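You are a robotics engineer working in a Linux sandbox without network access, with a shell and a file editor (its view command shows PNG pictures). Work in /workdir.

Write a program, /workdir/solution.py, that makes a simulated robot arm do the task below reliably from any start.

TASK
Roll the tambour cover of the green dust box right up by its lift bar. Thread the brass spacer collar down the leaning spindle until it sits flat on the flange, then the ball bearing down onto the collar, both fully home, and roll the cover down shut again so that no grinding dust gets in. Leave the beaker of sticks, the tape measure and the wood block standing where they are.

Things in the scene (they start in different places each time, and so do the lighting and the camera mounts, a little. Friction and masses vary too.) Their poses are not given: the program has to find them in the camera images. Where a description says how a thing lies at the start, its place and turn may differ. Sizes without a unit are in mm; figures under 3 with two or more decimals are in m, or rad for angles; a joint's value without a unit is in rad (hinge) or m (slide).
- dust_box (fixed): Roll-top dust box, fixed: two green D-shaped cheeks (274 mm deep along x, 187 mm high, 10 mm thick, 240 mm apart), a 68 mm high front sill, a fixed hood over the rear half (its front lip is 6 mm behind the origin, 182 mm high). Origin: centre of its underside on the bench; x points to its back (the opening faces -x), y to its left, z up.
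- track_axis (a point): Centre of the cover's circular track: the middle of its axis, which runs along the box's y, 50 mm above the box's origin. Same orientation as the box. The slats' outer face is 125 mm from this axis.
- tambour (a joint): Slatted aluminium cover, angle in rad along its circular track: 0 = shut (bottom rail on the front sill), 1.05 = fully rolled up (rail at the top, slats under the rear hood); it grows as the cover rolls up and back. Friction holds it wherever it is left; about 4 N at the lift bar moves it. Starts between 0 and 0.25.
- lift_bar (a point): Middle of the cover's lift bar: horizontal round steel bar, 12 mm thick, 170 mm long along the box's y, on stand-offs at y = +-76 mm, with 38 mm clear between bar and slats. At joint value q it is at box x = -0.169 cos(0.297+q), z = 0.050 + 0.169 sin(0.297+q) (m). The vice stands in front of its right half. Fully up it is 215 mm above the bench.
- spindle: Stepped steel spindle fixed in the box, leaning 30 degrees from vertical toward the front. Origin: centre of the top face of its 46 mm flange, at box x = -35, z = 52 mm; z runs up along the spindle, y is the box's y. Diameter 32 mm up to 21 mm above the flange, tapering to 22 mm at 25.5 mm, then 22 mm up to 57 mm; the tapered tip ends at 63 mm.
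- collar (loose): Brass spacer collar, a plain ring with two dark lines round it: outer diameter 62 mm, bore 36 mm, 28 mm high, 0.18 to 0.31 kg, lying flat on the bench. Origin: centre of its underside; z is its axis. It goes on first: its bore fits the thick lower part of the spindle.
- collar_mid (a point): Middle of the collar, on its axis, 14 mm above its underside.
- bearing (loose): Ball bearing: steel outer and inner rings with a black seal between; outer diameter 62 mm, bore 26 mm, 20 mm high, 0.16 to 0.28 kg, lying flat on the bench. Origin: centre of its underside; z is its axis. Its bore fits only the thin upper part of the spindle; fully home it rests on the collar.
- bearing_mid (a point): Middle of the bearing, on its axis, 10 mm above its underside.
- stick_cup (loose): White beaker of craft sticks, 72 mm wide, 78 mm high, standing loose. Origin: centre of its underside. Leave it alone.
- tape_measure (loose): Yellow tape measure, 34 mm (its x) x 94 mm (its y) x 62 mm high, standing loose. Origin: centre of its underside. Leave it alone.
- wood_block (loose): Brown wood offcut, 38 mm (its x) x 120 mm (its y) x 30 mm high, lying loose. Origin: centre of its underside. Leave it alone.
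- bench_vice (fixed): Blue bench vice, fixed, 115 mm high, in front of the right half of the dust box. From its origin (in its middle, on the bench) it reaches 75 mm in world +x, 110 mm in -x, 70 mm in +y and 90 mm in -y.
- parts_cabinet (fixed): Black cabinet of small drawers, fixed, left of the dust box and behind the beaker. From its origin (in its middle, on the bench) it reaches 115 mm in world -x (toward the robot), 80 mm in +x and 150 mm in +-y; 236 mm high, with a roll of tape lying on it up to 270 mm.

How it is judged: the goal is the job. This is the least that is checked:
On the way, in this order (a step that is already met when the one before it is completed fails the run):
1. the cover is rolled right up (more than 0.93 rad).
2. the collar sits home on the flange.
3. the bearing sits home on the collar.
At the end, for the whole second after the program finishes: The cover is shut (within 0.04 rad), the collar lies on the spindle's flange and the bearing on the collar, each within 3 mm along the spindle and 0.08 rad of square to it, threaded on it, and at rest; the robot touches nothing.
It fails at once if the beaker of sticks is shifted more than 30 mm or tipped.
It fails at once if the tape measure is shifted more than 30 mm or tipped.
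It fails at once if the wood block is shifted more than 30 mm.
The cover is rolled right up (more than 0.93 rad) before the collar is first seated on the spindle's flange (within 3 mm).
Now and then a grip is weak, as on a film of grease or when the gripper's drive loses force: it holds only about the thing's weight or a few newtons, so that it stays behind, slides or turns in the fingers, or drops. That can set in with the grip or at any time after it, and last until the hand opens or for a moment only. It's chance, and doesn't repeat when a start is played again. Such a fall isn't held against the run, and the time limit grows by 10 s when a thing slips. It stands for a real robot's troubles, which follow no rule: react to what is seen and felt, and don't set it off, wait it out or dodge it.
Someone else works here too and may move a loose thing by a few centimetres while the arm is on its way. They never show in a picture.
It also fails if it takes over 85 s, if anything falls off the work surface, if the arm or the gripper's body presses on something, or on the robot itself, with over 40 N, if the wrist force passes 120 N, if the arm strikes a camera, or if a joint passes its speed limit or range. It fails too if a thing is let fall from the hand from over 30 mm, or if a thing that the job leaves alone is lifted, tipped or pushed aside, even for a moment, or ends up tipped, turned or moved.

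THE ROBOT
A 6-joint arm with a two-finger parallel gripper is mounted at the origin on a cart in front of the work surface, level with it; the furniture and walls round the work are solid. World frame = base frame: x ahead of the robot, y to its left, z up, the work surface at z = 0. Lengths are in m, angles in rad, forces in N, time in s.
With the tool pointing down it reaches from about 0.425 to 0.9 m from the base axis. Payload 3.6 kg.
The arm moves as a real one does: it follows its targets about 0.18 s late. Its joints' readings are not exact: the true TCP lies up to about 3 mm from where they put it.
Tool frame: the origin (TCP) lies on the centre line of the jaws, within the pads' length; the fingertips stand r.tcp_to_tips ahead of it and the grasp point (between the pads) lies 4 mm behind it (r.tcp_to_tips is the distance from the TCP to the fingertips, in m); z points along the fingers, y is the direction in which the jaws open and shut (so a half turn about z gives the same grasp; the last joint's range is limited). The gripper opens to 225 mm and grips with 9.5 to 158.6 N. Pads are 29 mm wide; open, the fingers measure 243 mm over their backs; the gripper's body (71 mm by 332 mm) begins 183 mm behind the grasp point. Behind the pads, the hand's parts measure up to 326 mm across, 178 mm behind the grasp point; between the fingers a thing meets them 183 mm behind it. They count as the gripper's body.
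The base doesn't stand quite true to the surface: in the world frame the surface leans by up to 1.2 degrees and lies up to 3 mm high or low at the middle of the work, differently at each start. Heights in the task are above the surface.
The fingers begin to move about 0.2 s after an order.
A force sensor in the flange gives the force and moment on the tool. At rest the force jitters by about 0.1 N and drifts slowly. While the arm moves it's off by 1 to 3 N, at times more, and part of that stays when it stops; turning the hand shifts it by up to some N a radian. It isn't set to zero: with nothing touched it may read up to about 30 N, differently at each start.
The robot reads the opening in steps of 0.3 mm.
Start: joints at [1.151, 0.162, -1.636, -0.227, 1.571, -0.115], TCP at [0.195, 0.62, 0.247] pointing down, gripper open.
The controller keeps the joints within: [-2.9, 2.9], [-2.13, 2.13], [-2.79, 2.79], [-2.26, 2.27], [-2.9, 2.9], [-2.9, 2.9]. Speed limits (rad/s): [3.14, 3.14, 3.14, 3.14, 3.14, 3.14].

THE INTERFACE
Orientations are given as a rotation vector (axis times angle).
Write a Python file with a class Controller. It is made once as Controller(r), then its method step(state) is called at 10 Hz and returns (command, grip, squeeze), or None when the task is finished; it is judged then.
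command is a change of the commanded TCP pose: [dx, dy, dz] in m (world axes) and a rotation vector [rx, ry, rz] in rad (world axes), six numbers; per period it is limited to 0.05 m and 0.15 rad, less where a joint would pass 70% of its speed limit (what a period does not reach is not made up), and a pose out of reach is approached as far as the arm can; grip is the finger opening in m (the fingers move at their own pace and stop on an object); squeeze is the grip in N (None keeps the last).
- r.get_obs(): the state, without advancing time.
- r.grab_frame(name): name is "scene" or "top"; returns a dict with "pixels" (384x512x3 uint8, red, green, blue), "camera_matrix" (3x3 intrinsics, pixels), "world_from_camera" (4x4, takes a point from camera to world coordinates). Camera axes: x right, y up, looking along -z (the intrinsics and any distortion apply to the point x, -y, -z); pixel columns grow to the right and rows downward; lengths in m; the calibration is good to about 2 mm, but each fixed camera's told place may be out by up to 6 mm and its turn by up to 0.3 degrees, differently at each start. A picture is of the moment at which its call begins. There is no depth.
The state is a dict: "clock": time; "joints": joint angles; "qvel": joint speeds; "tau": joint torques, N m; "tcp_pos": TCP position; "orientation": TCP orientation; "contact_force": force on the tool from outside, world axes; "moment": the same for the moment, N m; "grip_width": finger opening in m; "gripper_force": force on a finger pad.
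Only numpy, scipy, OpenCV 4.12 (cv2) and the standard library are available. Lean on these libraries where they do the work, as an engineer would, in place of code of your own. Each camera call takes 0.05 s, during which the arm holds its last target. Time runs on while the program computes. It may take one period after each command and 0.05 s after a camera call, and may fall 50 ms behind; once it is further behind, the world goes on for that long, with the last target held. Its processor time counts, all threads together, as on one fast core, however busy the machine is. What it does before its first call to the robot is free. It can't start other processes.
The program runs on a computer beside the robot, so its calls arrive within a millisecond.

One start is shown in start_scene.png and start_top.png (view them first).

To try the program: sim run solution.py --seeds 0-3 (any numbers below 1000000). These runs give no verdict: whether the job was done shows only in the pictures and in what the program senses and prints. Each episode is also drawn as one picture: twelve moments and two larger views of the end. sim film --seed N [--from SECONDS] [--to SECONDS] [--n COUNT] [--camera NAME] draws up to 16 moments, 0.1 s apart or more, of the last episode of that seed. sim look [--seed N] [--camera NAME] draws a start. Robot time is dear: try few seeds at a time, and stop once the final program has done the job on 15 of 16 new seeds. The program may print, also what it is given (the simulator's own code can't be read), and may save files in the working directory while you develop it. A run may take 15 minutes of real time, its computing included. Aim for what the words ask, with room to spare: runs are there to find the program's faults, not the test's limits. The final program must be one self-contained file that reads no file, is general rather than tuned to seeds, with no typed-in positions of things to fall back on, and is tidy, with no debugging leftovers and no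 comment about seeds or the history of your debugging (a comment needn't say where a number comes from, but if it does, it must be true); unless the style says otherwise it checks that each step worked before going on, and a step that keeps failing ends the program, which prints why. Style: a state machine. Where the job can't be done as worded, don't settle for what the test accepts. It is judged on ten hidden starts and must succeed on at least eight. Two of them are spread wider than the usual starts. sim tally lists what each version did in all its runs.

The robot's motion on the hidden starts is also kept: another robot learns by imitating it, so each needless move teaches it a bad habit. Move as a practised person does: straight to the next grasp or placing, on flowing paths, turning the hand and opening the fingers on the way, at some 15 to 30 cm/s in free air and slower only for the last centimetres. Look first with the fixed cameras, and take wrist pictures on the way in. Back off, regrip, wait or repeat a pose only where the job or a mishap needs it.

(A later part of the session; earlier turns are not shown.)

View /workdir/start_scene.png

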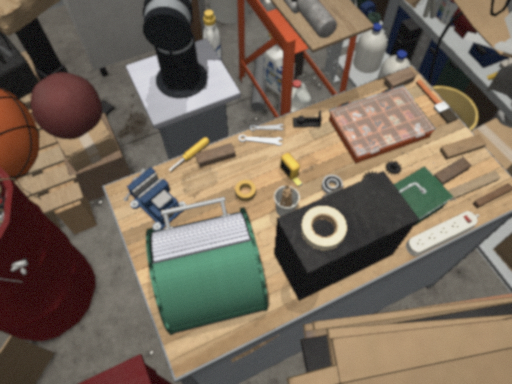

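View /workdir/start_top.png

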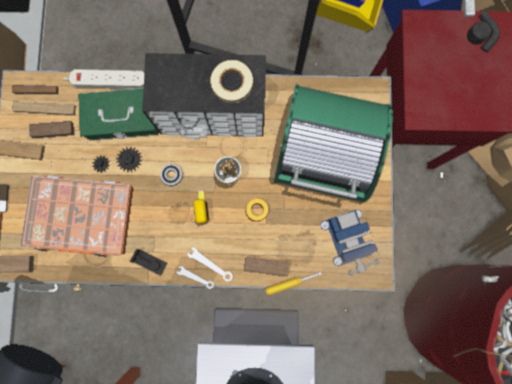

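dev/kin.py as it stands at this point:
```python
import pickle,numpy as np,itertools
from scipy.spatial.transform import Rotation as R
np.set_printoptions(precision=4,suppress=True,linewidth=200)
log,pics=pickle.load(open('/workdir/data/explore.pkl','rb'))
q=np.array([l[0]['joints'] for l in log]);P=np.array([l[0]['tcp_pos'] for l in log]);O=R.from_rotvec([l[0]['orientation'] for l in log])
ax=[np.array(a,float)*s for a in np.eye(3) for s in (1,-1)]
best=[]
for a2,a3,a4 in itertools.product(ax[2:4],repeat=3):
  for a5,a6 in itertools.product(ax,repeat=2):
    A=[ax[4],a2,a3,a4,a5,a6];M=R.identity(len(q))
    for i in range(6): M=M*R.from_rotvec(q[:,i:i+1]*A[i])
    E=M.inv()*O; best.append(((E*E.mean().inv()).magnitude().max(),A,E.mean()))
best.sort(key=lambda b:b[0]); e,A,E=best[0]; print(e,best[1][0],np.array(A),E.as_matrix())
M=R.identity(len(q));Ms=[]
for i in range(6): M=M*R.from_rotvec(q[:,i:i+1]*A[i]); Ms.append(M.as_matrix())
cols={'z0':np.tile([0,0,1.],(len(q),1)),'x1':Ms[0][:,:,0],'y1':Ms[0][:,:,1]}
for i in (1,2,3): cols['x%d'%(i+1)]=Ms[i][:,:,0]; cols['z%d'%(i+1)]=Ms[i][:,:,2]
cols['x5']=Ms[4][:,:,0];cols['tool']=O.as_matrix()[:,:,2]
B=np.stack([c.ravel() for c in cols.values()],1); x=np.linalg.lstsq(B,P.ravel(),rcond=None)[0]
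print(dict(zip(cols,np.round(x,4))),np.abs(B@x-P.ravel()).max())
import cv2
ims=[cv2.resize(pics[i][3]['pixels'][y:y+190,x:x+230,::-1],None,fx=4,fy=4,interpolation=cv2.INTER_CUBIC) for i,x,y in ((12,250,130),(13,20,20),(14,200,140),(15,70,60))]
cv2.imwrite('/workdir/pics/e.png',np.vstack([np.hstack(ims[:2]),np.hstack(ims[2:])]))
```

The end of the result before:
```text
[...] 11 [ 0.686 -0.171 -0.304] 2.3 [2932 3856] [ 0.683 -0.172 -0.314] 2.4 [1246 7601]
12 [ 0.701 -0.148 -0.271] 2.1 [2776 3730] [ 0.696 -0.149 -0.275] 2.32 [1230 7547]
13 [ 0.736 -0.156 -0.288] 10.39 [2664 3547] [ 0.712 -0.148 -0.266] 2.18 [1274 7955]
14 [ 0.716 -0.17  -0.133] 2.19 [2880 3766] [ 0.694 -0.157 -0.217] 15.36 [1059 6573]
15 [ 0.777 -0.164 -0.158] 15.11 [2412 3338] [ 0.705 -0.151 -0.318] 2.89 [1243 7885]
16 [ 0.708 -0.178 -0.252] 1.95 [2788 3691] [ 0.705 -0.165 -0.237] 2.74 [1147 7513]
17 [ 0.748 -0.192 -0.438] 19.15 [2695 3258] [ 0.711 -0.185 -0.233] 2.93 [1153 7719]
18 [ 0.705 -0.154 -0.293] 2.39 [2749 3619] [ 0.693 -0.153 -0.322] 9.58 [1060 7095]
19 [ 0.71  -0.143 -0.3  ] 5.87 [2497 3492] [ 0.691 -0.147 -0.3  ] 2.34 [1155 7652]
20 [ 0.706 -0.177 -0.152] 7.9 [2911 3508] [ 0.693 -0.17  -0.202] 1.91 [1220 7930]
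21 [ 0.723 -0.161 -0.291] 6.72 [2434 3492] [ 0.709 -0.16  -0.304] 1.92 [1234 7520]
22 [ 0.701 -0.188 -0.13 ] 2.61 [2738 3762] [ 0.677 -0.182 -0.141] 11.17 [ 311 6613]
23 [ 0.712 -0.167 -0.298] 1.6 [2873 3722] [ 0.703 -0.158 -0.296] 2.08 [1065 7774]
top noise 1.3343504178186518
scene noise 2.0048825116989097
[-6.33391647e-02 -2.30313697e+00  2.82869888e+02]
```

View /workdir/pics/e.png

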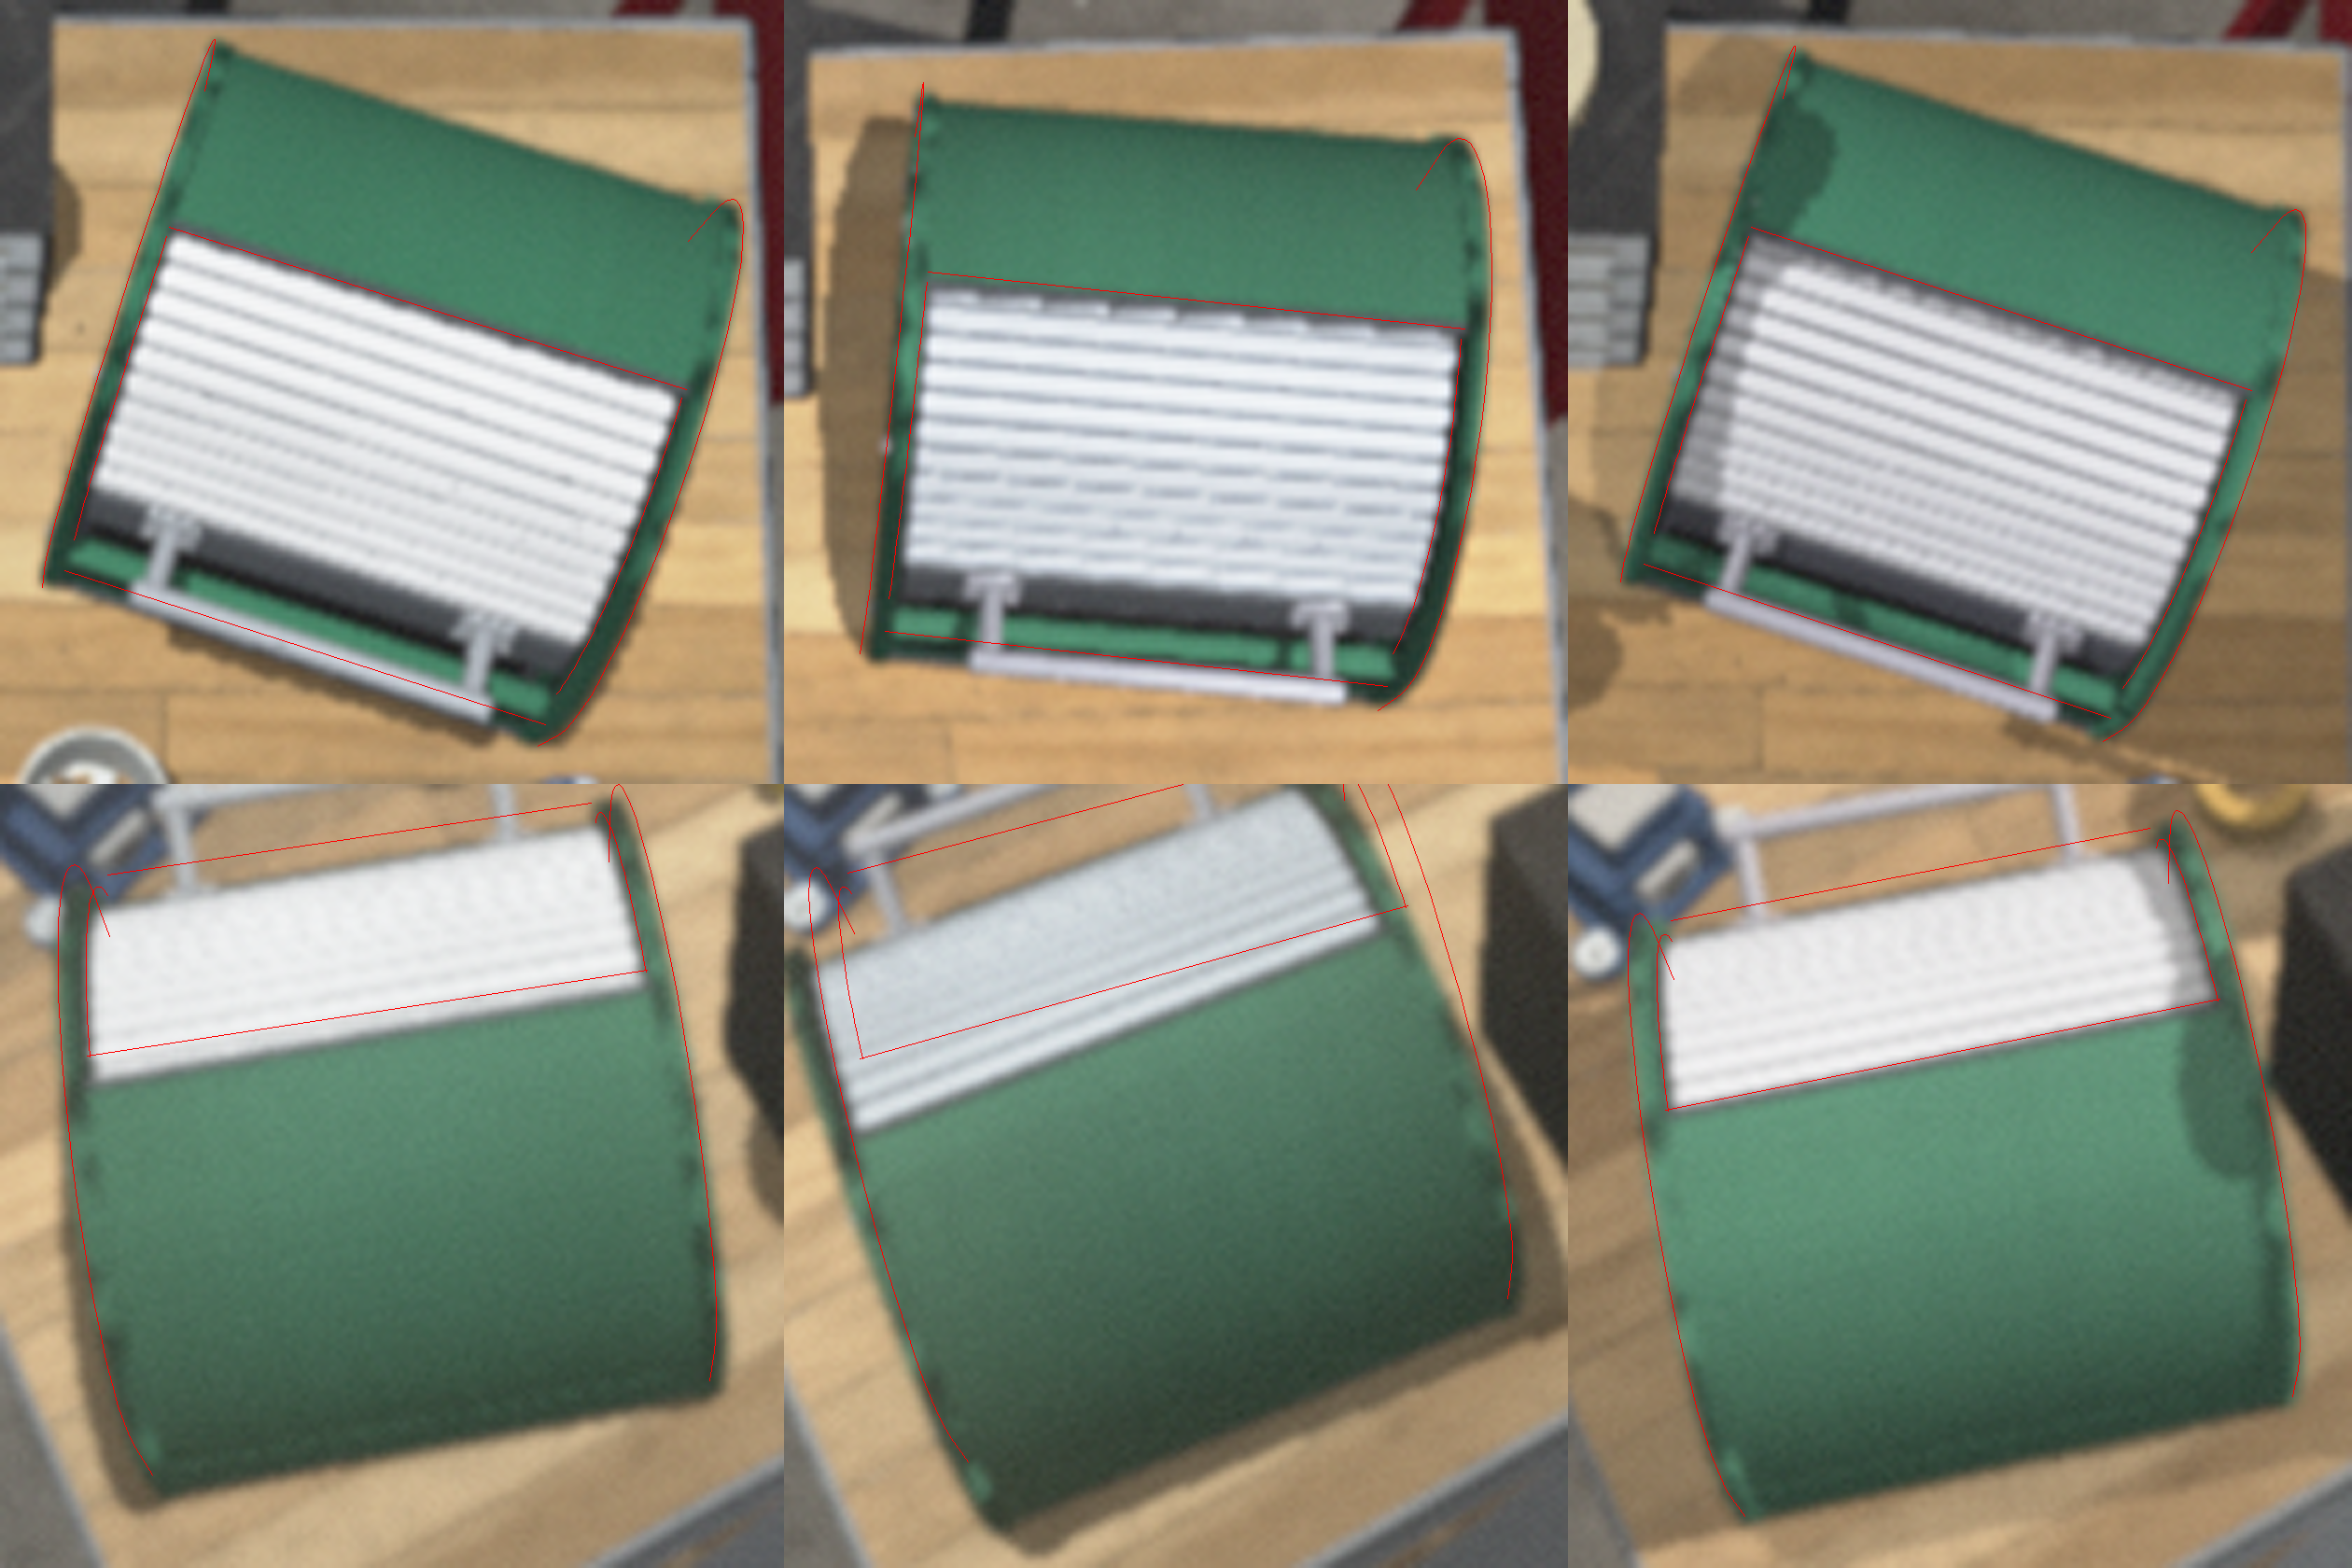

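```bash
cd /workdir; cat > dev/p1.py <<'E'
import pickle,numpy as np,cv2
def proj(f,P):
    T=f['world_from_camera'];K=f['camera_matrix'];c=(P-T[:3,3])@T[:3,:3]*[1,-1,-1]
    return c[...,:2]/c[...,2:]*K[0,0]+K[:2,2]
X,Y=np.meshgrid(np.arange(.8,.3,-.0015),np.arange(.35,-.3,-.0015),indexing='ij')
rows=[]
for s in (1,12,20,23,6):
    d=pickle.load(open(f'data/s{s}.pkl','rb'));f=d['top'][0]
    uv=proj(f,np.dstack([X,Y,0*X+.02])).astype(np.float32)
    o=cv2.remap(cv2.GaussianBlur(f['pixels'].astype(np.float32),(0,0),.5),uv,None,cv2.INTER_LINEAR);r,g,b=np.moveaxis(o+4,2,0)
    cm=lambda a,lo,hi:cv2.applyColorMap(np.uint8(np.clip((a-lo)/(hi-lo),0,1)*255),cv2.COLORMAP_TURBO)
    y=(g-b)/g;w=(r-b)/(r+b);h=(2*g-r-b)/(r+g+b)
    print(s,np.median(y),np.median(w),np.median(h))
    rows.append(np.hstack([np.uint8(o[...,::-1]),cm(y,0,.8),cm(w,0,.6),cm(h,-.08,.12)]))
cv2.imwrite('pics/e.png',np.vstack(rows))
ims=[]
for s in (11,0,9):
  d=pickle.load(open(f'data/s{s}.pkl','rb'))
  ims.append(np.vstack([cv2.resize(d[c][0]['pixels'][y:y+130,x:x+150,::-1],None,fx=4.5,fy=4.5,interpolation=cv2.INTER_CUBIC) for c,x,y in (('top',140,105),('scene',200,130))]))
cv2.imwrite('pics/e2.png',np.hstack(ims))
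E
python3 dev/p1.py
```

View /workdir/pics/e.png

View /workdir/pics/e2.png

```text
1 0.26351705 0.22348365 0.027678303
12 0.24081258 0.1954931 0.027559768
20 0.2318418 0.20089139 0.024359101
23 0.2538979 0.22460507 0.020631613
6 0.23325336 0.20399696 0.020999005
```

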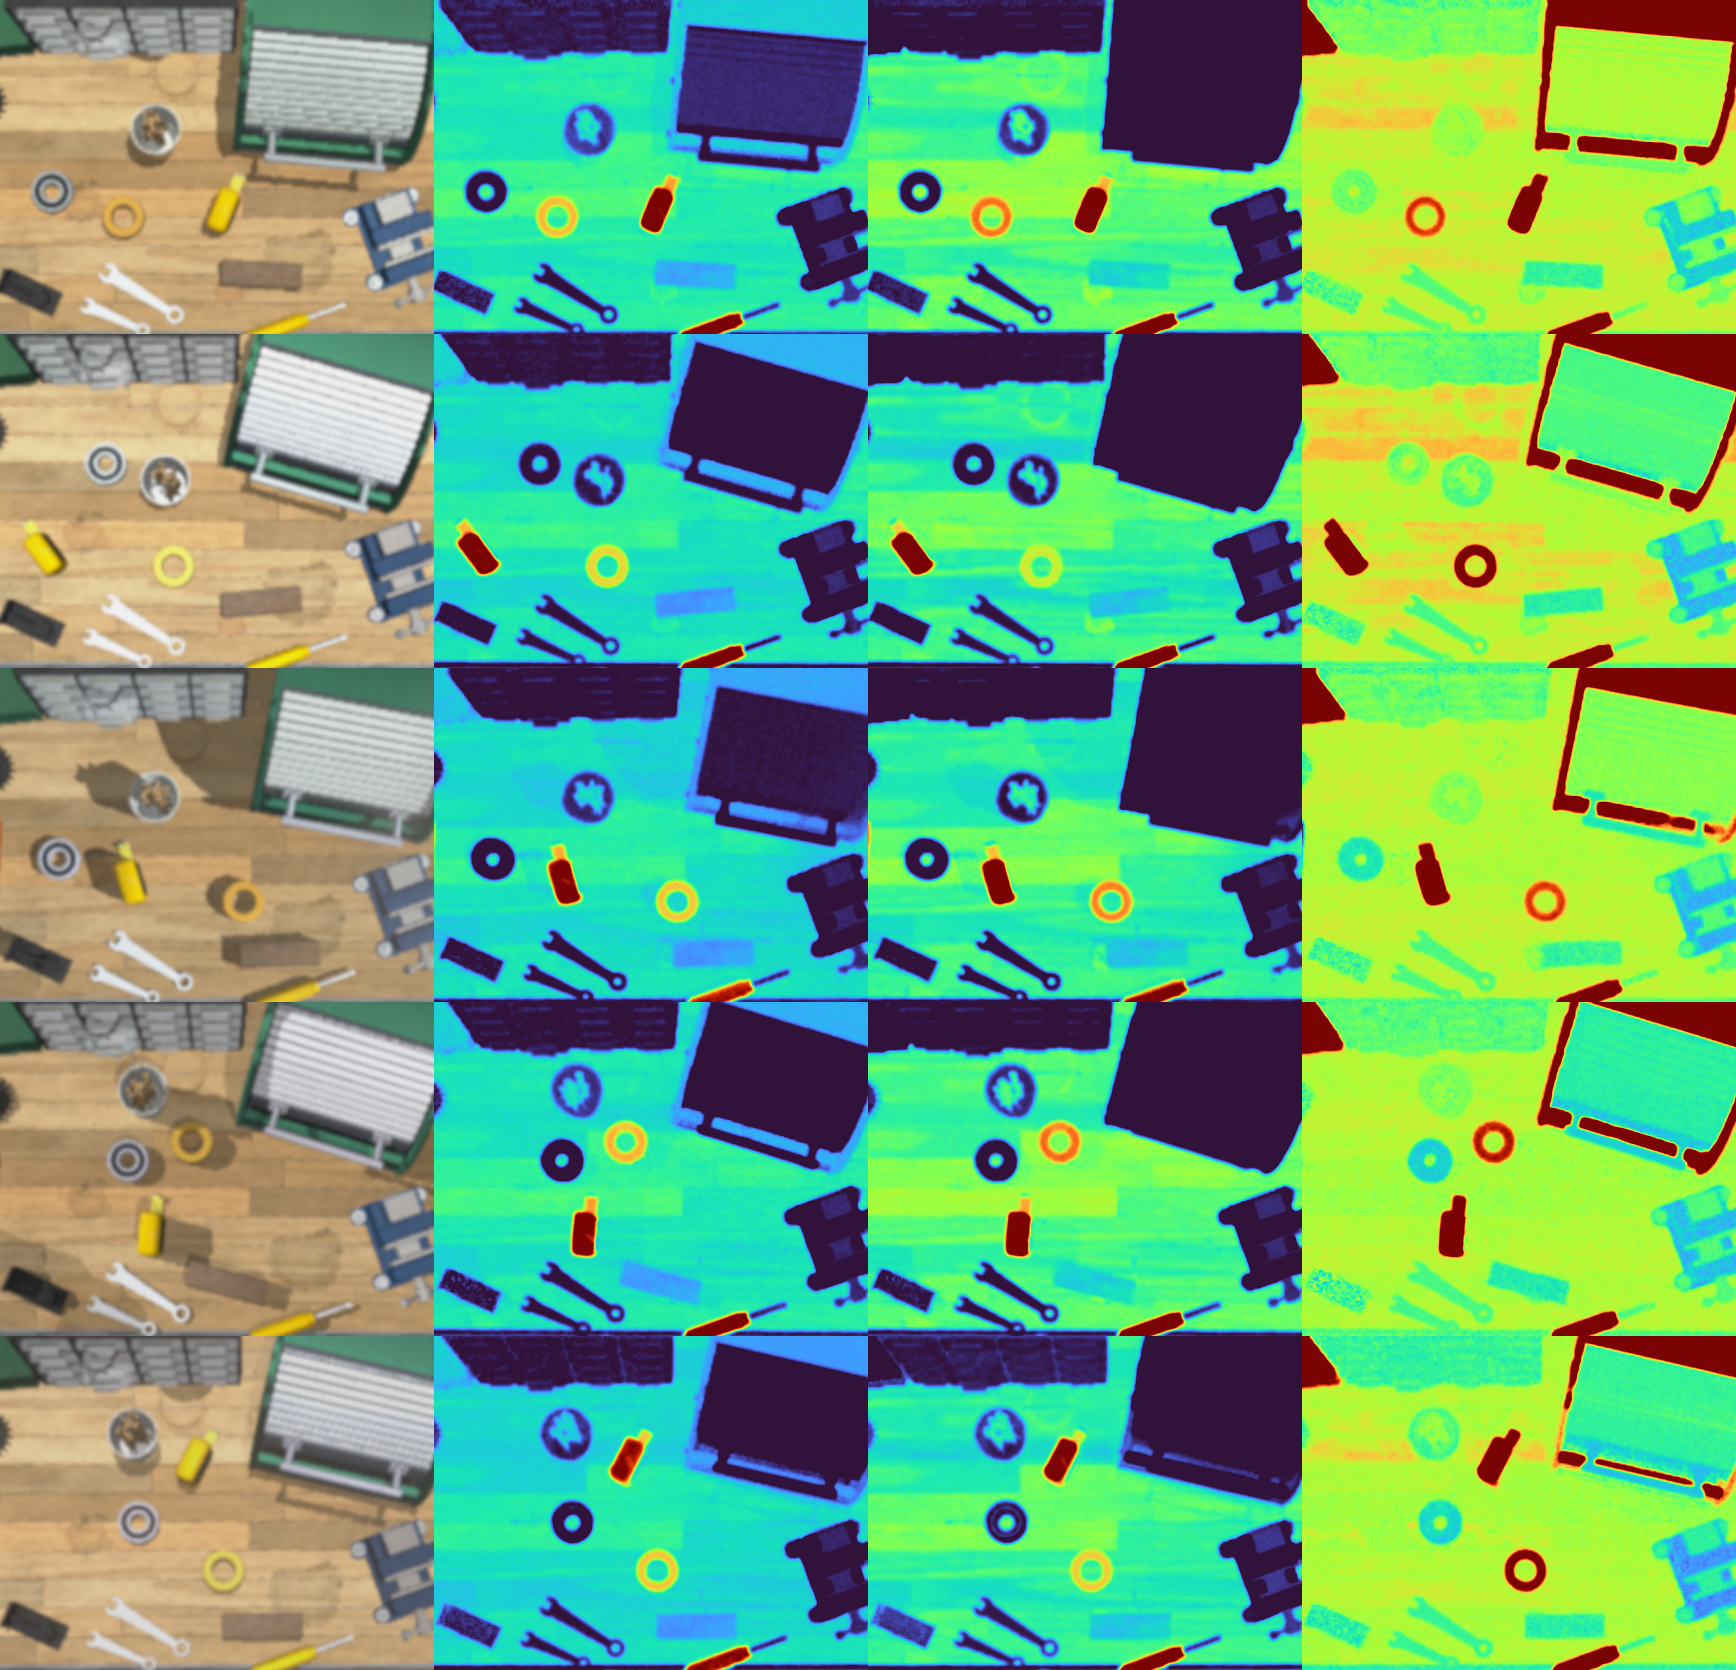

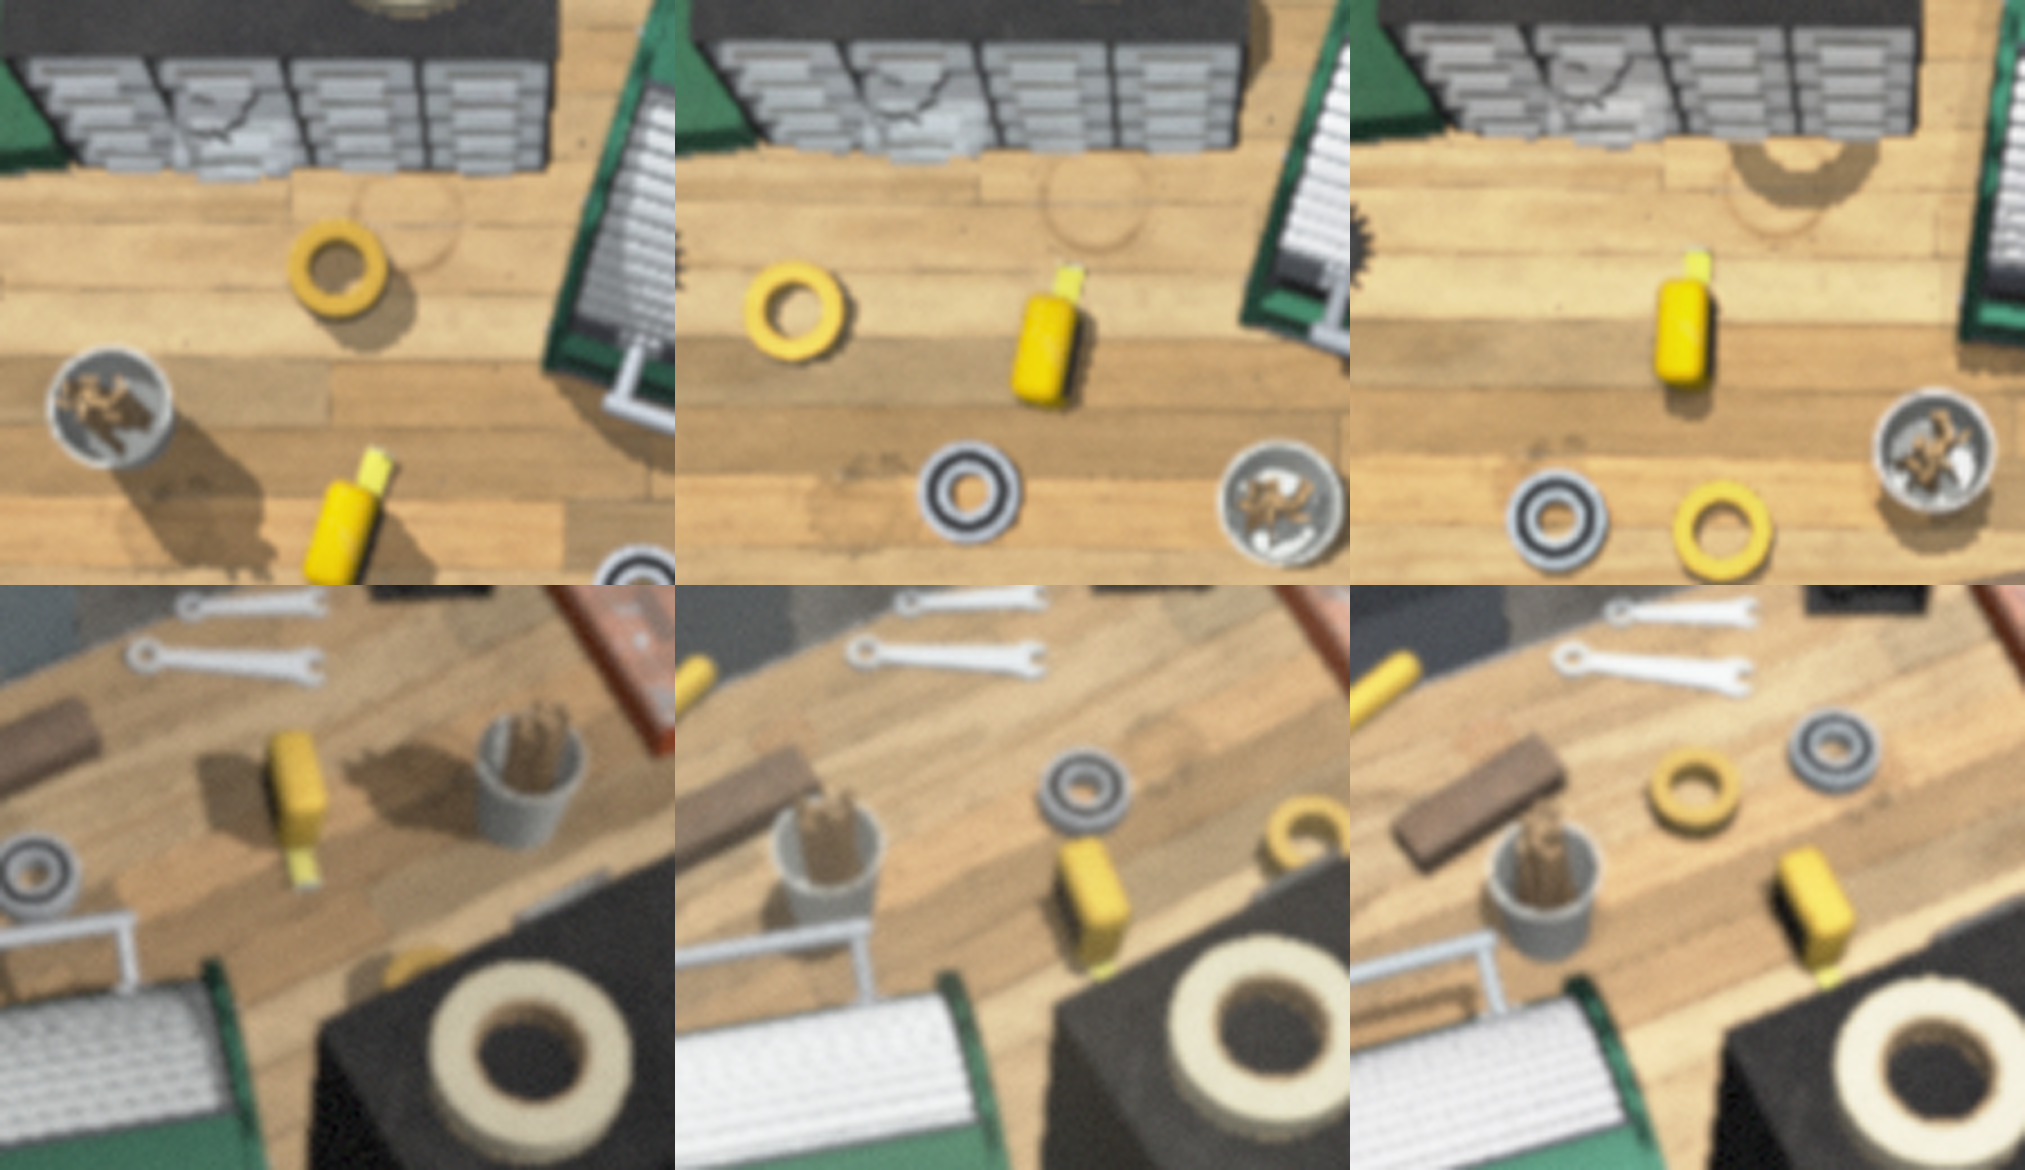

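```bash
cd /workdir; cat > dev/part1.py <<'E'
"""Open a roll-top dust box, thread a collar and a bearing onto its spindle, and shut it again.

The two fixed cameras are calibrated against the robot's own hand as it moves, and find the box,
the rings and whatever stands near them. The wrist's force sensor guides every contact.
The job itself is the state machine in Controller. Units are m, rad, N and s.
"""
from collections import namedtuple
from functools import cached_property

import cv2
import numpy as np
from scipy import ndimage
from scipy.optimize import least_squares
from scipy.spatial.transform import Rotation, Slerp

cv2.setNumThreads(1)

X, Y, Z = np.eye(3)

# The dust box, in its own frame.
AXIS_HEIGHT = 0.050
SLAT_RADIUS, HOOD_RADIUS, CHEEK_RADIUS, BAR_RADIUS = 0.125, 0.132, 0.137, 0.169
CHEEK_INNER, CHEEK_OUTER = 0.120, 0.130
SILL_HEIGHT = 0.068
BAR_PHASE, BAR_THICKNESS = 0.297, 0.012
COVER_SHUT, COVER_UP = 0.0, 1.05
FLANGE = np.array([-0.035, 0.0, 0.052])
SPINDLE_LEAN = Rotation.from_rotvec(-np.radians(30) * Y)
SPINDLE_LENGTH = 0.063
CABINET_HEIGHT = 0.236

# The rings; seat is the height of the underside above the flange when home.
Ring = namedtuple("Ring", "name bore_radius height seat")
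COLLAR = Ring("collar", 0.018, 0.028, 0.0)
BEARING = Ring("bearing", 0.013, 0.020, COLLAR.height)
RING_RADIUS = 0.031
SEAL_RADII = (0.0185, 0.0255)

# The hand, in the tool frame. The plate is the white top of the gripper's body.
FINGER_WIDTH, FINGER_THICKNESS = 0.029, 0.009
BODY_HALF_X, BODY_HALF_Y, BODY_Z = 0.0355, 0.166, -0.182
PLATE_HALF_X, PLATE_HALF_Y, PLATE_Z = 0.0345, 0.160, -0.305


class Pose:
    """A rigid frame; calling it takes points from the frame to the world."""

    def __init__(self, pos, rot):
        self.pos, self.rot = np.array(pos, float), rot

    def __call__(self, points):
        return np.asarray(points) @ self.rot.as_matrix().T + self.pos

    def __mul__(self, other):
        return Pose(self(other.pos), self.rot * other.rot)

    def local(self, points):
        return (points - self.pos) @ self.rot.as_matrix()

    def inverse(self):
        return Pose(self.local(np.zeros(3)), self.rot.inv())

    def shifted(self, offset):
        return Pose(self.pos + offset, self.rot)


def turn(vector):
    return Rotation.from_rotvec(vector)


def unit(vectors):
    return vectors / np.linalg.norm(vectors, axis=-1, keepdims=True)


def points(x, y, z):
    return np.stack(np.broadcast_arrays(x, y, z), axis=-1).astype(float)


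def on_track(radius, angle, y):
    """Box coordinates of points round the track's axis; angle 0 is the front, pi/2 the top."""
    return points(-radius * np.cos(angle), y, AXIS_HEIGHT + radius * np.sin(angle))


def tool_pose(state):
    return Pose(state["tcp_pos"], turn(state["orientation"]))


# ---------------------------------------------------------------------------------------- vision

def sample(image, pixels):
    """The image's values at (column, row) positions; pixels has two leading dimensions."""
    return cv2.remap(image, pixels.astype(np.float32), None, cv2.INTER_LINEAR,
                     borderMode=cv2.BORDER_REPLICATE)


def peak_offset(before, peak, after):
    """Where the parabola through three equally spaced values peaks, from the middle one."""
    return np.clip(0.5 * (after - before) / np.maximum(2 * peak - before - after, 1e-9), -1, 1)


class Picture:
    """One camera frame, the hand's pose at that moment, and colour features made on demand."""

    def __init__(self, camera, frame, state):
        self.camera = camera
        self.matrix = np.asarray(frame["camera_matrix"])
        mount = np.asarray(frame["world_from_camera"])
        self.mount = Pose(mount[:3, 3], Rotation.from_matrix(mount[:3, :3]))
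        self.hand = tool_pose(state)
        self.red, self.green, self.blue = cv2.split(frame["pixels"].astype(np.float32) + 4)

    @cached_property
    def yellowness(self):
        """About 0 on steel, 0.3 on the bench and 0.55 on brass, in light or shadow alike."""
        return (self.green - self.blue) / self.green * (self.red < 1.6 * self.green)

    @cached_property
    def greenness(self):
        return (self.green - np.maximum(self.red, 1.05 * self.blue)) / self.green

    @cached_property
    def detail(self):
        """Brightness against the near surroundings."""
        brightness = np.log(self.red + self.green + self.blue)
        return brightness - cv2.GaussianBlur(brightness, (0, 0), 2.0)


# Points of the box (in its frame) or of the hand (in the world's), and where they were seen.
Edges = namedtuple("Edges", "picture on_box points normals offsets weights")


class Survey:
    """Joint estimate of both cameras' mounting errors and the box's pose, from picture edges.

    The unknowns: shift and turn of the top camera, the same for the scene camera, the box's
    place, the bench's lean about x and y, and the box's heading.
    """

    SPREAD = np.array(2 * ([0.004] * 3 + [0.003] * 3) + [1, 1, 0.004, 0.010, 0.010, 10])
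    EDGE_ERROR = 0.25

    def __init__(self):
        self.estimate = np.zeros(18)
        self.prior = np.zeros(18)
        self.box_edges, self.hand_edges = [], []

    @staticmethod
    def box_at(estimate):
        return Pose(estimate[12:15], turn([*estimate[15:17], 0]) * turn(estimate[17] * Z))

    @property
    def box(self):
        return self.box_at(self.estimate)

    @property
    def spindle(self):
        return self.box * Pose(FLANGE, SPINDLE_LEAN)

    @property
    def bench(self):
        """The world frame, laid onto the work surface."""
        lean = turn([*self.estimate[15:17], 0])
        up = lean.apply(Z)
        return Pose(up * (up @ self.estimate[12:15]), lean)

    def camera(self, picture, estimate=None):
        estimate = self.estimate if estimate is None else estimate
        error = estimate[:6] if picture.camera == "top" else estimate[6:12]
        return Pose(picture.mount.pos + error[:3], turn(error[3:]) * picture.mount.rot)

    def project(self, picture, world, estimate=None):
        seen = (self.camera(picture, estimate).local(world) * [1, -1, -1]) @ picture.matrix.T
        return seen[..., :2] / seen[..., 2:]

    def cast(self, picture, pixels, height):
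        """Where the rays through pixels pass a height above the bench, in bench coordinates."""
        camera = self.bench.inverse() * self.camera(picture)
        rays = np.c_[pixels, np.ones(len(pixels))] @ np.linalg.inv(picture.matrix).T
        rays = camera.rot.apply(rays * [1, -1, -1])
        return camera.pos + rays * (height - camera.pos[2]) / rays[:, 2:]

    def trace(self, picture, curves, on_box, reach):
        """Find curves in a picture, each given as (image, points, direction to its dark side)."""
        steps = np.arange(-reach - 1, reach + 1.1, 0.5)
        box, found = self.box, []
        for image, curve, darker in curves:
            pair = np.stack([curve, curve + 0.001 * darker])
            pixels, beside = self.project(picture, box(pair) if on_box else pair)
            normals = unit(np.gradient(pixels, axis=0))[:, ::-1] * [1, -1]
            normals *= np.sign(np.sum(normals * (beside - pixels), axis=1))[:, None]
            profiles = sample(image, pixels[:, None] + steps[:, None] * normals[:, None])
            fall = -ndimage.gaussian_filter1d(profiles, 1.2, axis=1, order=1, mode="nearest")
            rows, best = np.arange(len(curve)), 1 + fall[:, 1:-1].argmax(axis=1)
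            shift = steps[best] + 0.5 * peak_offset(*(fall[rows, best + k] for k in (-1, 0, 1)))
            good = (fall[rows, best] > 3) & (np.abs(shift) < reach)
            if good.sum() >= 4:
                good &= np.abs(shift - np.median(shift[good])) < 0.4 * reach
            if good.sum() >= 4:
                weights = np.full(len(curve), np.sqrt(2 / len(curve)) / self.EDGE_ERROR)
                offsets = np.sum(normals * pixels, axis=1) + shift
                found.append([column[good] for column in (curve, normals, offsets, weights)])
        return [Edges(picture, on_box, *map(np.concatenate, zip(*found)))] if found else []

    def misfit(self, edges, estimate):
        """How far each point lies from where it was seen, in pixels."""
        world = self.box_at(estimate)(edges.points) if edges.on_box else edges.points
        pixels = self.project(edges.picture, world, estimate)
        return np.sum(edges.normals * pixels, axis=1) - edges.offsets

    def adjust(self, seen, tolerance):
        """Refit the estimate, discounting points much more than tolerance pixels out."""
        groups = {}
        for edges in seen:
            groups.setdefault((edges.picture.camera, edges.on_box), []).append(edges)
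        merged = [Edges(*group[0][:2], *map(np.concatenate, list(zip(*group))[2:]))
                  for group in groups.values()]

        def residuals(estimate):
            parts = [(estimate - self.prior) / self.SPREAD]
            for edges in merged:
                misfit = self.misfit(edges, estimate)
                parts.append(edges.weights * misfit / (1 + (misfit / tolerance) ** 2) ** 0.35)
            return np.concatenate(parts)

        self.estimate = least_squares(residuals, self.estimate, x_scale=0.003, max_nfev=5,
                                      ftol=1e-2).x

    def box_curves(self, picture):
        """The edges of the box, its cover down, that a camera sees."""
        eye = self.box.local(self.camera(picture).pos) - AXIS_HEIGHT * Z
        facing, distance = np.arctan2(eye[2], -eye[0]), np.hypot(eye[0], eye[2])
        across = np.linspace(-0.105, 0.105, 24)
        rear = min(facing + np.arccos(HOOD_RADIUS / distance), np.pi)
        front = facing - np.arccos(SLAT_RADIUS / distance)
        curves = [(picture.green - picture.red, points(0.006, across, 0.182), -X)]
        if picture.camera == "top":
            curves.append((picture.red, on_track(HOOD_RADIUS, rear, across), -X))
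        else:
            curves.append((picture.blue, on_track(SLAT_RADIUS, front, across), -X))
        rim = np.linspace(max(facing - 1.1, 0.3), min(facing + 1.1, 2.9), 24)
        slats = np.linspace(max(facing - 1.2, 0.7), 1.5, 16)
        for side in (-1, 1):
            beyond = side * eye[1] - CHEEK_OUTER
            radius = CHEEK_RADIUS if beyond > 0 else SLAT_RADIUS
            curves.append((picture.red, on_track(radius, slats, side * CHEEK_INNER), side * Y))
            if beyond < 0:
                outline = on_track(CHEEK_RADIUS, rim, side * CHEEK_OUTER)
            else:
                outline = points(across, side * CHEEK_OUTER, 0)
            curves.append((picture.red, outline, -side * Y))
        return curves

    def guess_box(self, top):
        """Search round each large green patch for a green hood behind bright slats."""
        green = (top.greenness > 0.08).astype(np.uint8)
        steel = ((np.abs(top.yellowness) < 0.12) & (top.blue > 120)).astype(np.float32)
        green_less_steel = green - steel
        across = np.linspace(-0.11, 0.11, 8)
        hood = on_track(HOOD_RADIUS, np.linspace(1.68, 2.5, 5)[:, None], across).reshape(-1, 3)
        slats = on_track(SLAT_RADIUS, np.linspace(0.7, 1.5, 5)[:, None], across).reshape(-1, 3)
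        signs = np.repeat([1, -1], len(hood))
        grid = np.arange(-0.04, 0.041, 0.008)
        shifts = points(grid[:, None] - 0.04, grid, 0).reshape(-1, 1, 3)
        _, _, stats, centres = cv2.connectedComponentsWithStats(green)
        large = stats[1:, cv2.CC_STAT_AREA] > 1200
        best = (-1.0, np.zeros(3), 0.0)
        for centre in self.cast(top, centres[1:][large], 0.15) * [1, 1, 0]:
            for heading in np.arange(-0.9, 0.91, 0.06):
                model = turn(heading * Z).apply(np.r_[hood, slats]) + centre + shifts
                scores = np.mean(sample(green_less_steel, self.project(top, model)) * signs, axis=1)
                if scores.max() > best[0]:
                    place = centre + shifts[scores > scores.max() - 0.01].mean(axis=(0, 1))
                    best = (scores.max(), place, heading)
        return best

    def find_box(self, top, scene):
        """Fit the box to a picture from each camera; False if it isn't there to be seen."""
        score, self.prior[12:15], self.prior[17] = self.guess_box(top)
        if score < 0.5:
            return False
        self.estimate = self.prior.copy()
        for pictures, reach in (([top], 7), ([top], 4), ([top, scene], 9), ([top, scene], 4),
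                                ([top, scene], 2)):
            self.box_edges = [edges for picture in pictures
                              for edges in self.trace(picture, self.box_curves(picture), True, reach)]
            self.adjust(self.box_edges, reach / 4)
        return sum(np.sum(np.abs(self.misfit(edges, self.estimate)) < 1)
                   for edges in self.box_edges) > 120

    def calibrate(self, picture):
        """Tie a camera to the robot by the edges of the plate on the hand, if they show."""
        hand, curves = picture.hand, []
        for end in (-1, 1):
            edge = points(np.linspace(-0.026, 0.026, 10), end * PLATE_HALF_Y, PLATE_Z)
            curves.append((picture.blue, hand(edge), hand.rot.apply(end * Y)))
            for side in (-1, 1):
                edge = points(side * PLATE_HALF_X, end * np.linspace(0.07, 0.15, 10), PLATE_Z)
                curves.append((picture.blue, hand(edge), hand.rot.apply(side * X)))
        eye = unit(hand.local(self.camera(picture).pos) - PLATE_Z * Z)
        if -eye[2] < 0.4:
            return
        known = any(edges.picture.camera == picture.camera for edges in self.hand_edges)
        before = self.estimate
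        for reach in (2.5,) if known else (8, 2.5):
            seen = self.trace(picture, curves, False, reach)
            if not seen or np.linalg.svd(seen[0].normals, compute_uv=False)[1] ** 2 < 6:
                self.estimate = before
                return
            self.adjust(self.box_edges + self.hand_edges + seen, reach / 4)
        self.hand_edges += seen
E
cat > dev/t1.py <<'E'
import sys,pickle,time;sys.path.insert(0,'dev')
from part1 import *
import part1 as M
np.set_printoptions(precision=1,suppress=True,linewidth=200)
allr=[]
for s in range(24):
    d=pickle.load(open(f'data/s{s}.pkl','rb'));t=time.time()
    P=[Picture(c,d[c][0],d['st']) for c in('top','scene')];S=Survey();g=S.guess_box(P[0]);ok=S.find_box(*P);t=time.time()-t
    r=[]
    for p in P:
        for c in S.box_curves(p):
            e=S.trace(p,[c],True,2);r.append(np.median(S.misfit(e[0],S.estimate)) if e else np.nan)
    allr.append(r)
    print(s,ok,'%.2f %.2f'%(t,g[0]),(g[1]-S.box.pos)[:2]*1e3,S.estimate[12:]*1e3,[len(e.points) for e in S.box_edges],np.array(r))
np.set_printoptions(precision=2);print(np.nanmean(allr,0),np.nanstd(allr,0))
log,pics=pickle.load(open('data/explore.pkl','rb'))
d=pickle.load(open('data/s14.pkl','rb'));S=Survey();S.find_box(*[Picture(c,d[c][0],d['st']) for c in('top','scene')])
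ims=[]
for tag,c,st,f in pics:
    p=Picture(c,f,st);t=time.time();n=len(S.hand_edges);S.calibrate(p);print(tag,c,len(S.hand_edges)-n,'%.3f'%(time.time()-t),S.estimate*1e3)
for e in S.hand_edges:
    print(e.picture.camera,np.round(S.misfit(e,S.estimate)[::4],1))
E
python3 dev/t1.py
```

```text
0 True 0.17 1.00 [ 3.2 -4.8] [ 708.2 -174.6   -4.7   11.5    7.3 -318.7] [121, 124] [ 0.1 -0.1  0.4  0.3  0.5  0.1 -0.  -0.1  0.5  0.4  0.4  0.1]
1 True 0.16 0.99 [-0.8  4.6] [ 706.6 -144.1  -10.6    6.6   19.2  -92.7] [128, 110] [ 0.1 -0.   0.6  0.1  0.3  0.   0.1 -0.4  0.4  0.1  0.6  0.2]
2 True 0.17 1.00 [ 1.9 -5.9] [ 699.5 -177.4   -8.8   13.2    2.9 -298.9] [127, 125] [ 0.1 -0.1  0.5  0.3  1.5  0.  -0.1 -0.   0.5  0.1  1.6 -0.1]
3 True 0.17 1.00 [-0.5  1.2] [ 693.1 -187.3   -8.1    5.3  -12.6 -177.9] [128, 122] [ 0.  -0.   0.5  0.1  0.3  0.1 -0.1  0.1  0.3  0.1  0.7  0.1]
4 True 0.17 1.00 [-0.5  1.6] [ 715.  -170.2   -6.4    3.4   12.2 -301.4] [128, 123] [ 0.1 -0.1  0.4  0.1  0.4  0.  -0.  -0.1  0.3  0.2  0.5  0.2]
5 True 0.17 1.00 [-1.7  6.8] [ 714.9 -157.4  -10.1   14.8    6.8 -252.5] [128, 117] [ 0.  -0.1  0.4  0.1  0.7  0.   0.  -0.1  0.3  0.   0.3  0.1]
6 True 0.16 1.00 [ 2.1 -0.6] [ 710.4 -179.5   -5.4    2.2   11.7 -226.7] [128, 123] [ 0.1 -0.2  0.6  0.2  0.5  0.2 -0.1 -0.   0.3  0.1  0.5  0.1]
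7 True 0.17 1.00 [ 4.7 -0.8] [ 707.9 -150.3   -7.     8.5   -0.6 -265.8] [123, 116] [-0.   0.   0.4  0.1  0.6  0.1  0.  -0.1  0.7  0.1  0.5  0.1]
8 True 0.16 0.98 [-2.7  3.6] [ 704.3 -148.    -8.6    2.     7.2 -133.5] [128, 108] [ 0.1 -0.1  0.3  0.1  0.1  0.1 -0.1  0.1  0.4  0.2  0.3  0.3]
9 True 0.16 0.97 [ 4.5 -1.6] [ 719.7 -177.8   -8.2   -3.3   12.1 -134. ] [128, 122] [ 0.2 -0.2  0.4  0.1  0.2 -0.1 -0.1 -0.   0.2  0.   0.5  0.1]
10 True 0.17 1.00 [1.3 2.5] [ 721.3 -181.6   -7.3    9.3   16.7 -285.9] [126, 123] [ 0.2 -0.2  0.4  0.1  0.7  0.1 -0.  -0.1  0.6  0.1  0.6  0.3]
11 True 0.16 1.00 [0.9 2.3] [ 687.3 -172.5   -7.2   -1.5   -0.7 -311.3] [128, 120] [ 0.1 -0.1  0.8  0.1  0.6  0.1 -0.1  0.   0.5  0.3  0.7  0.1]
12 True 0.16 1.00 [2.2 3.4] [ 700.2 -149.9   -6.    -3.1   -8.2 -281. ] [126, 119] [-0.   0.   0.3  0.1  0.4  0.1 -0.  -0.   0.3  0.1  0.4  0.3]
13 True 0.17 0.99 [8.5 4.9] [ 717.8 -151.3   -7.     5.4   13.7 -260.2] [122, 117] [ 0.1 -0.1  0.6  0.1  0.6  0.4  0.  -0.2  0.5  0.1  0.5  0.1]
14 True 0.16 1.00 [0.7 2.1] [ 715.5 -172.    -5.3   -0.9   -2.8 -110.7] [128, 125] [ 0.1 -0.1  0.5  0.1  0.1  0.  -0.1  0.   0.6  0.2  0.7  0.3]
15 True 0.17 1.00 [1.3 7.3] [ 710.1 -153.3  -10.     8.6    2.4 -310.3] [128, 113] [ 0.1 -0.2  0.6  0.1  0.8  0.1 -0.1  0.   0.5  0.1  0.5  0.1]
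16 True 0.16 1.00 [ 0.4 -2.7] [ 708.  -172.4   -5.8   -4.7    5.8 -236.6] [125, 122] [ 0.1 -0.   0.3  0.2  0.4  0.3 -0.  -0.1  0.3  0.1  0.5  0.1]
17 True 0.17 1.00 [-8.5  1.8] [ 714.6 -186.6   -8.    18.7    1.4 -229.5] [123, 122] [ 0.  -0.   0.6  0.2  0.4  0.1  0.  -0.2  0.3  0.1  0.4  0.2]
18 True 0.17 1.00 [-1.4  1.6] [ 704.4 -156.8   -8.2    1.6  -11.2 -302.2] [128, 122] [ 0.1 -0.1  0.4  0.1  0.6  0.1 -0.2  0.1  0.5  0.2  0.4  0.2]
19 True 0.16 1.00 [5.4 6.3] [ 700.8 -146.4   -8.     7.    -1.2 -304.6] [122, 109] [ 0.  -0.   0.4  0.   0.8  0.1 -0.  -0.1  0.3  0.1  0.5  0.2]
20 True 0.17 1.00 [0.6 2.1] [ 697.9 -176.    -2.8   -2.6   -3.8 -193.6] [128, 124] [-0.   0.   0.9  0.1  0.1  0.  -0.  -0.   0.4  0.2  0.9  0.2]
21 True 0.17 1.00 [7.6 4.9] [ 718.1 -161.1   -3.8    2.5   13.6 -299.2] [127, 119] [ 0.1 -0.1  0.7  0.2  0.6  0.3  0.  -0.2  0.5  0.1  0.6  0.2]
22 True 0.16 0.99 [ 3.7 -6.6] [ 698.3 -185.1   -7.7   -0.2   12.3 -166.1] [128, 121] [ 0.1 -0.1  0.4  0.1  0.2 -0.  -0.  -0.1  0.5  0.1  0.8  0.1]
23 True 0.17 1.00 [-0.5 -4.4] [ 710.1 -163.5   -2.9   -2.9   -3.7 -296. ] [128, 124] [ 0.  -0.   0.9  0.2  0.6  0.1 -0.  -0.   0.7  0.2  0.8  0.2]
[ 0.07 -0.07  0.51  0.13  0.51  0.1  -0.04 -0.06  0.44  0.13  0.59  0.16] [0.05 0.07 0.18 0.07 0.29 0.1  0.05 0.11 0.14 0.07 0.26 0.09]
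mov top 0 0.003 [  -2.81    0.37    3.61   -0.46    0.66   -1.02    2.81   -0.37    1.72    0.27   -0.42    0.72  715.47 -171.97   -5.33   -0.94   -2.82 -110.68]
mov scene 0 0.003 [  -2.81    0.37    3.61   -0.46    0.66   -1.02    2.81   -0.37    1.72    0.27   -0.42    0.72  715.47 -171.97   -5.33   -0.94   -2.82 -110.68]
mov top 0 0.023 [  -2.81    0.37    3.61   -0.46    0.66   -1.02    2.81   -0.37    1.72    0.27   -0.42    0.72  715.47 -171.97   -5.33   -0.94   -2.82 -110.68]
mov scene 0 0.000 [  -2.81    0.37    3.61   -0.46    0.66   -1.02    2.81   -0.37    1.72    0.27   -0.42    0.72  715.47 -171.97   -5.33   -0.94   -2.82 -110.68]
mov top 0 0.023 [  -2.81    0.37    3.61   -0.46    0.66   -1.02    2.81   -0.37    1.72    0.27   -0.42    0.72  715.47 -171.97   -5.33   -0.94   -2.82 -110.68]
mov scene 0 0.000 [  -2.81    0.37    3.61   -0.46    0.66   -1.02    2.81   -0.37    1.72    0.27   -0.42    0.72  715.47 -171.97   -5.33   -0.94   -2.82 -110.68]
a top 1 0.045 [   3.93   -6.41   -0.84   -4.27   -1.45    2.16    8.73   -6.38    1.58   -2.97   -3.45    2.12  725.08 -182.67   -6.26   -5.78   -4.86 -107.57]
a scene 0 0.001 [   3.93   -6.41   -0.84   -4.27   -1.45    2.16    8.73   -6.38    1.58   -2.97   -3.45    2.12  725.08 -182.67   -6.26   -5.78   -4.86 -107.57]
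mov top 1 0.021 [   5.17   -5.52   -7.85   -4.16   -2.76    4.04    9.92   -4.8    -0.44   -2.19   -4.44    2.01  727.08 -180.5    -9.12   -7.61   -4.64 -106.12]
mov scene 0 0.001 [   5.17   -5.52   -7.85   -4.16   -2.76    4.04    9.92   -4.8    -0.44   -2.19   -4.44    2.01  727.08 -180.5    -9.12   -7.61   -4.64 -106.12]
b top 1 0.026 [   6.52   -8.06  -16.16   -0.68   -4.36    5.33   10.9    -2.27   -1.31   -1.1    -4.92    0.85  728.27 -176.98  -10.61  -11.72   -3.31 -106.42]
b scene 0 0.001 [   6.52   -8.06  -16.16   -0.68   -4.36    5.33   10.9    -2.27   -1.31   -1.1    -4.92    0.85  728.27 -176.98  -10.61  -11.72   -3.31 -106.42]
c top 1 0.017 [   7.19   -7.89  -16.19   -0.61   -3.22    4.73   10.28   -2.04   -1.09   -1.08   -4.41    0.51  726.97 -176.8   -10.21  -13.14   -2.25 -107.17]
c scene 0 0.000 [   7.19   -7.89  -16.19   -0.61   -3.22    4.73   10.28   -2.04   -1.09   -1.08   -4.41    0.51  726.97 -176.8   -10.21  -13.14   -2.25 -107.17]
d top 0 0.003 [   7.19   -7.89  -16.19   -0.61   -3.22    4.73   10.28   -2.04   -1.09   -1.08   -4.41    0.51  726.97 -176.8   -10.21  -13.14   -2.25 -107.17]
d scene 1 0.039 [   9.06   -7.16  -16.34   -1.42   -0.94    4.84    5.88   -1.69   -5.43   -0.51   -5.97    4.01  725.92 -177.15  -11.13  -12.12   -3.14 -104.77]
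top [ 0.  -0.1 -0.5 -0.4 -0.4  0.3  0.4 -0.4 -0.4 -0.4]
top [ 0.4  0.4  0.3  0.3  0.4 -0.1  0.   0.2]
top [ 1.3  1.4  1.2 -0.3 -0.2  0.7  0.7  0.7]
top [ 0.8  0.7  0.8  0.4  0.4  0.1  0.   0.1  0.   0.1  0.3  0.4 -0.2  0.1  0.1]
scene [-0.6 -0.6 -0.8  0.2  0.2 -0.1  0.1 -0.2 -0.2 -0.3  0.6 -0.2  0.   0.1 -0. ]
```

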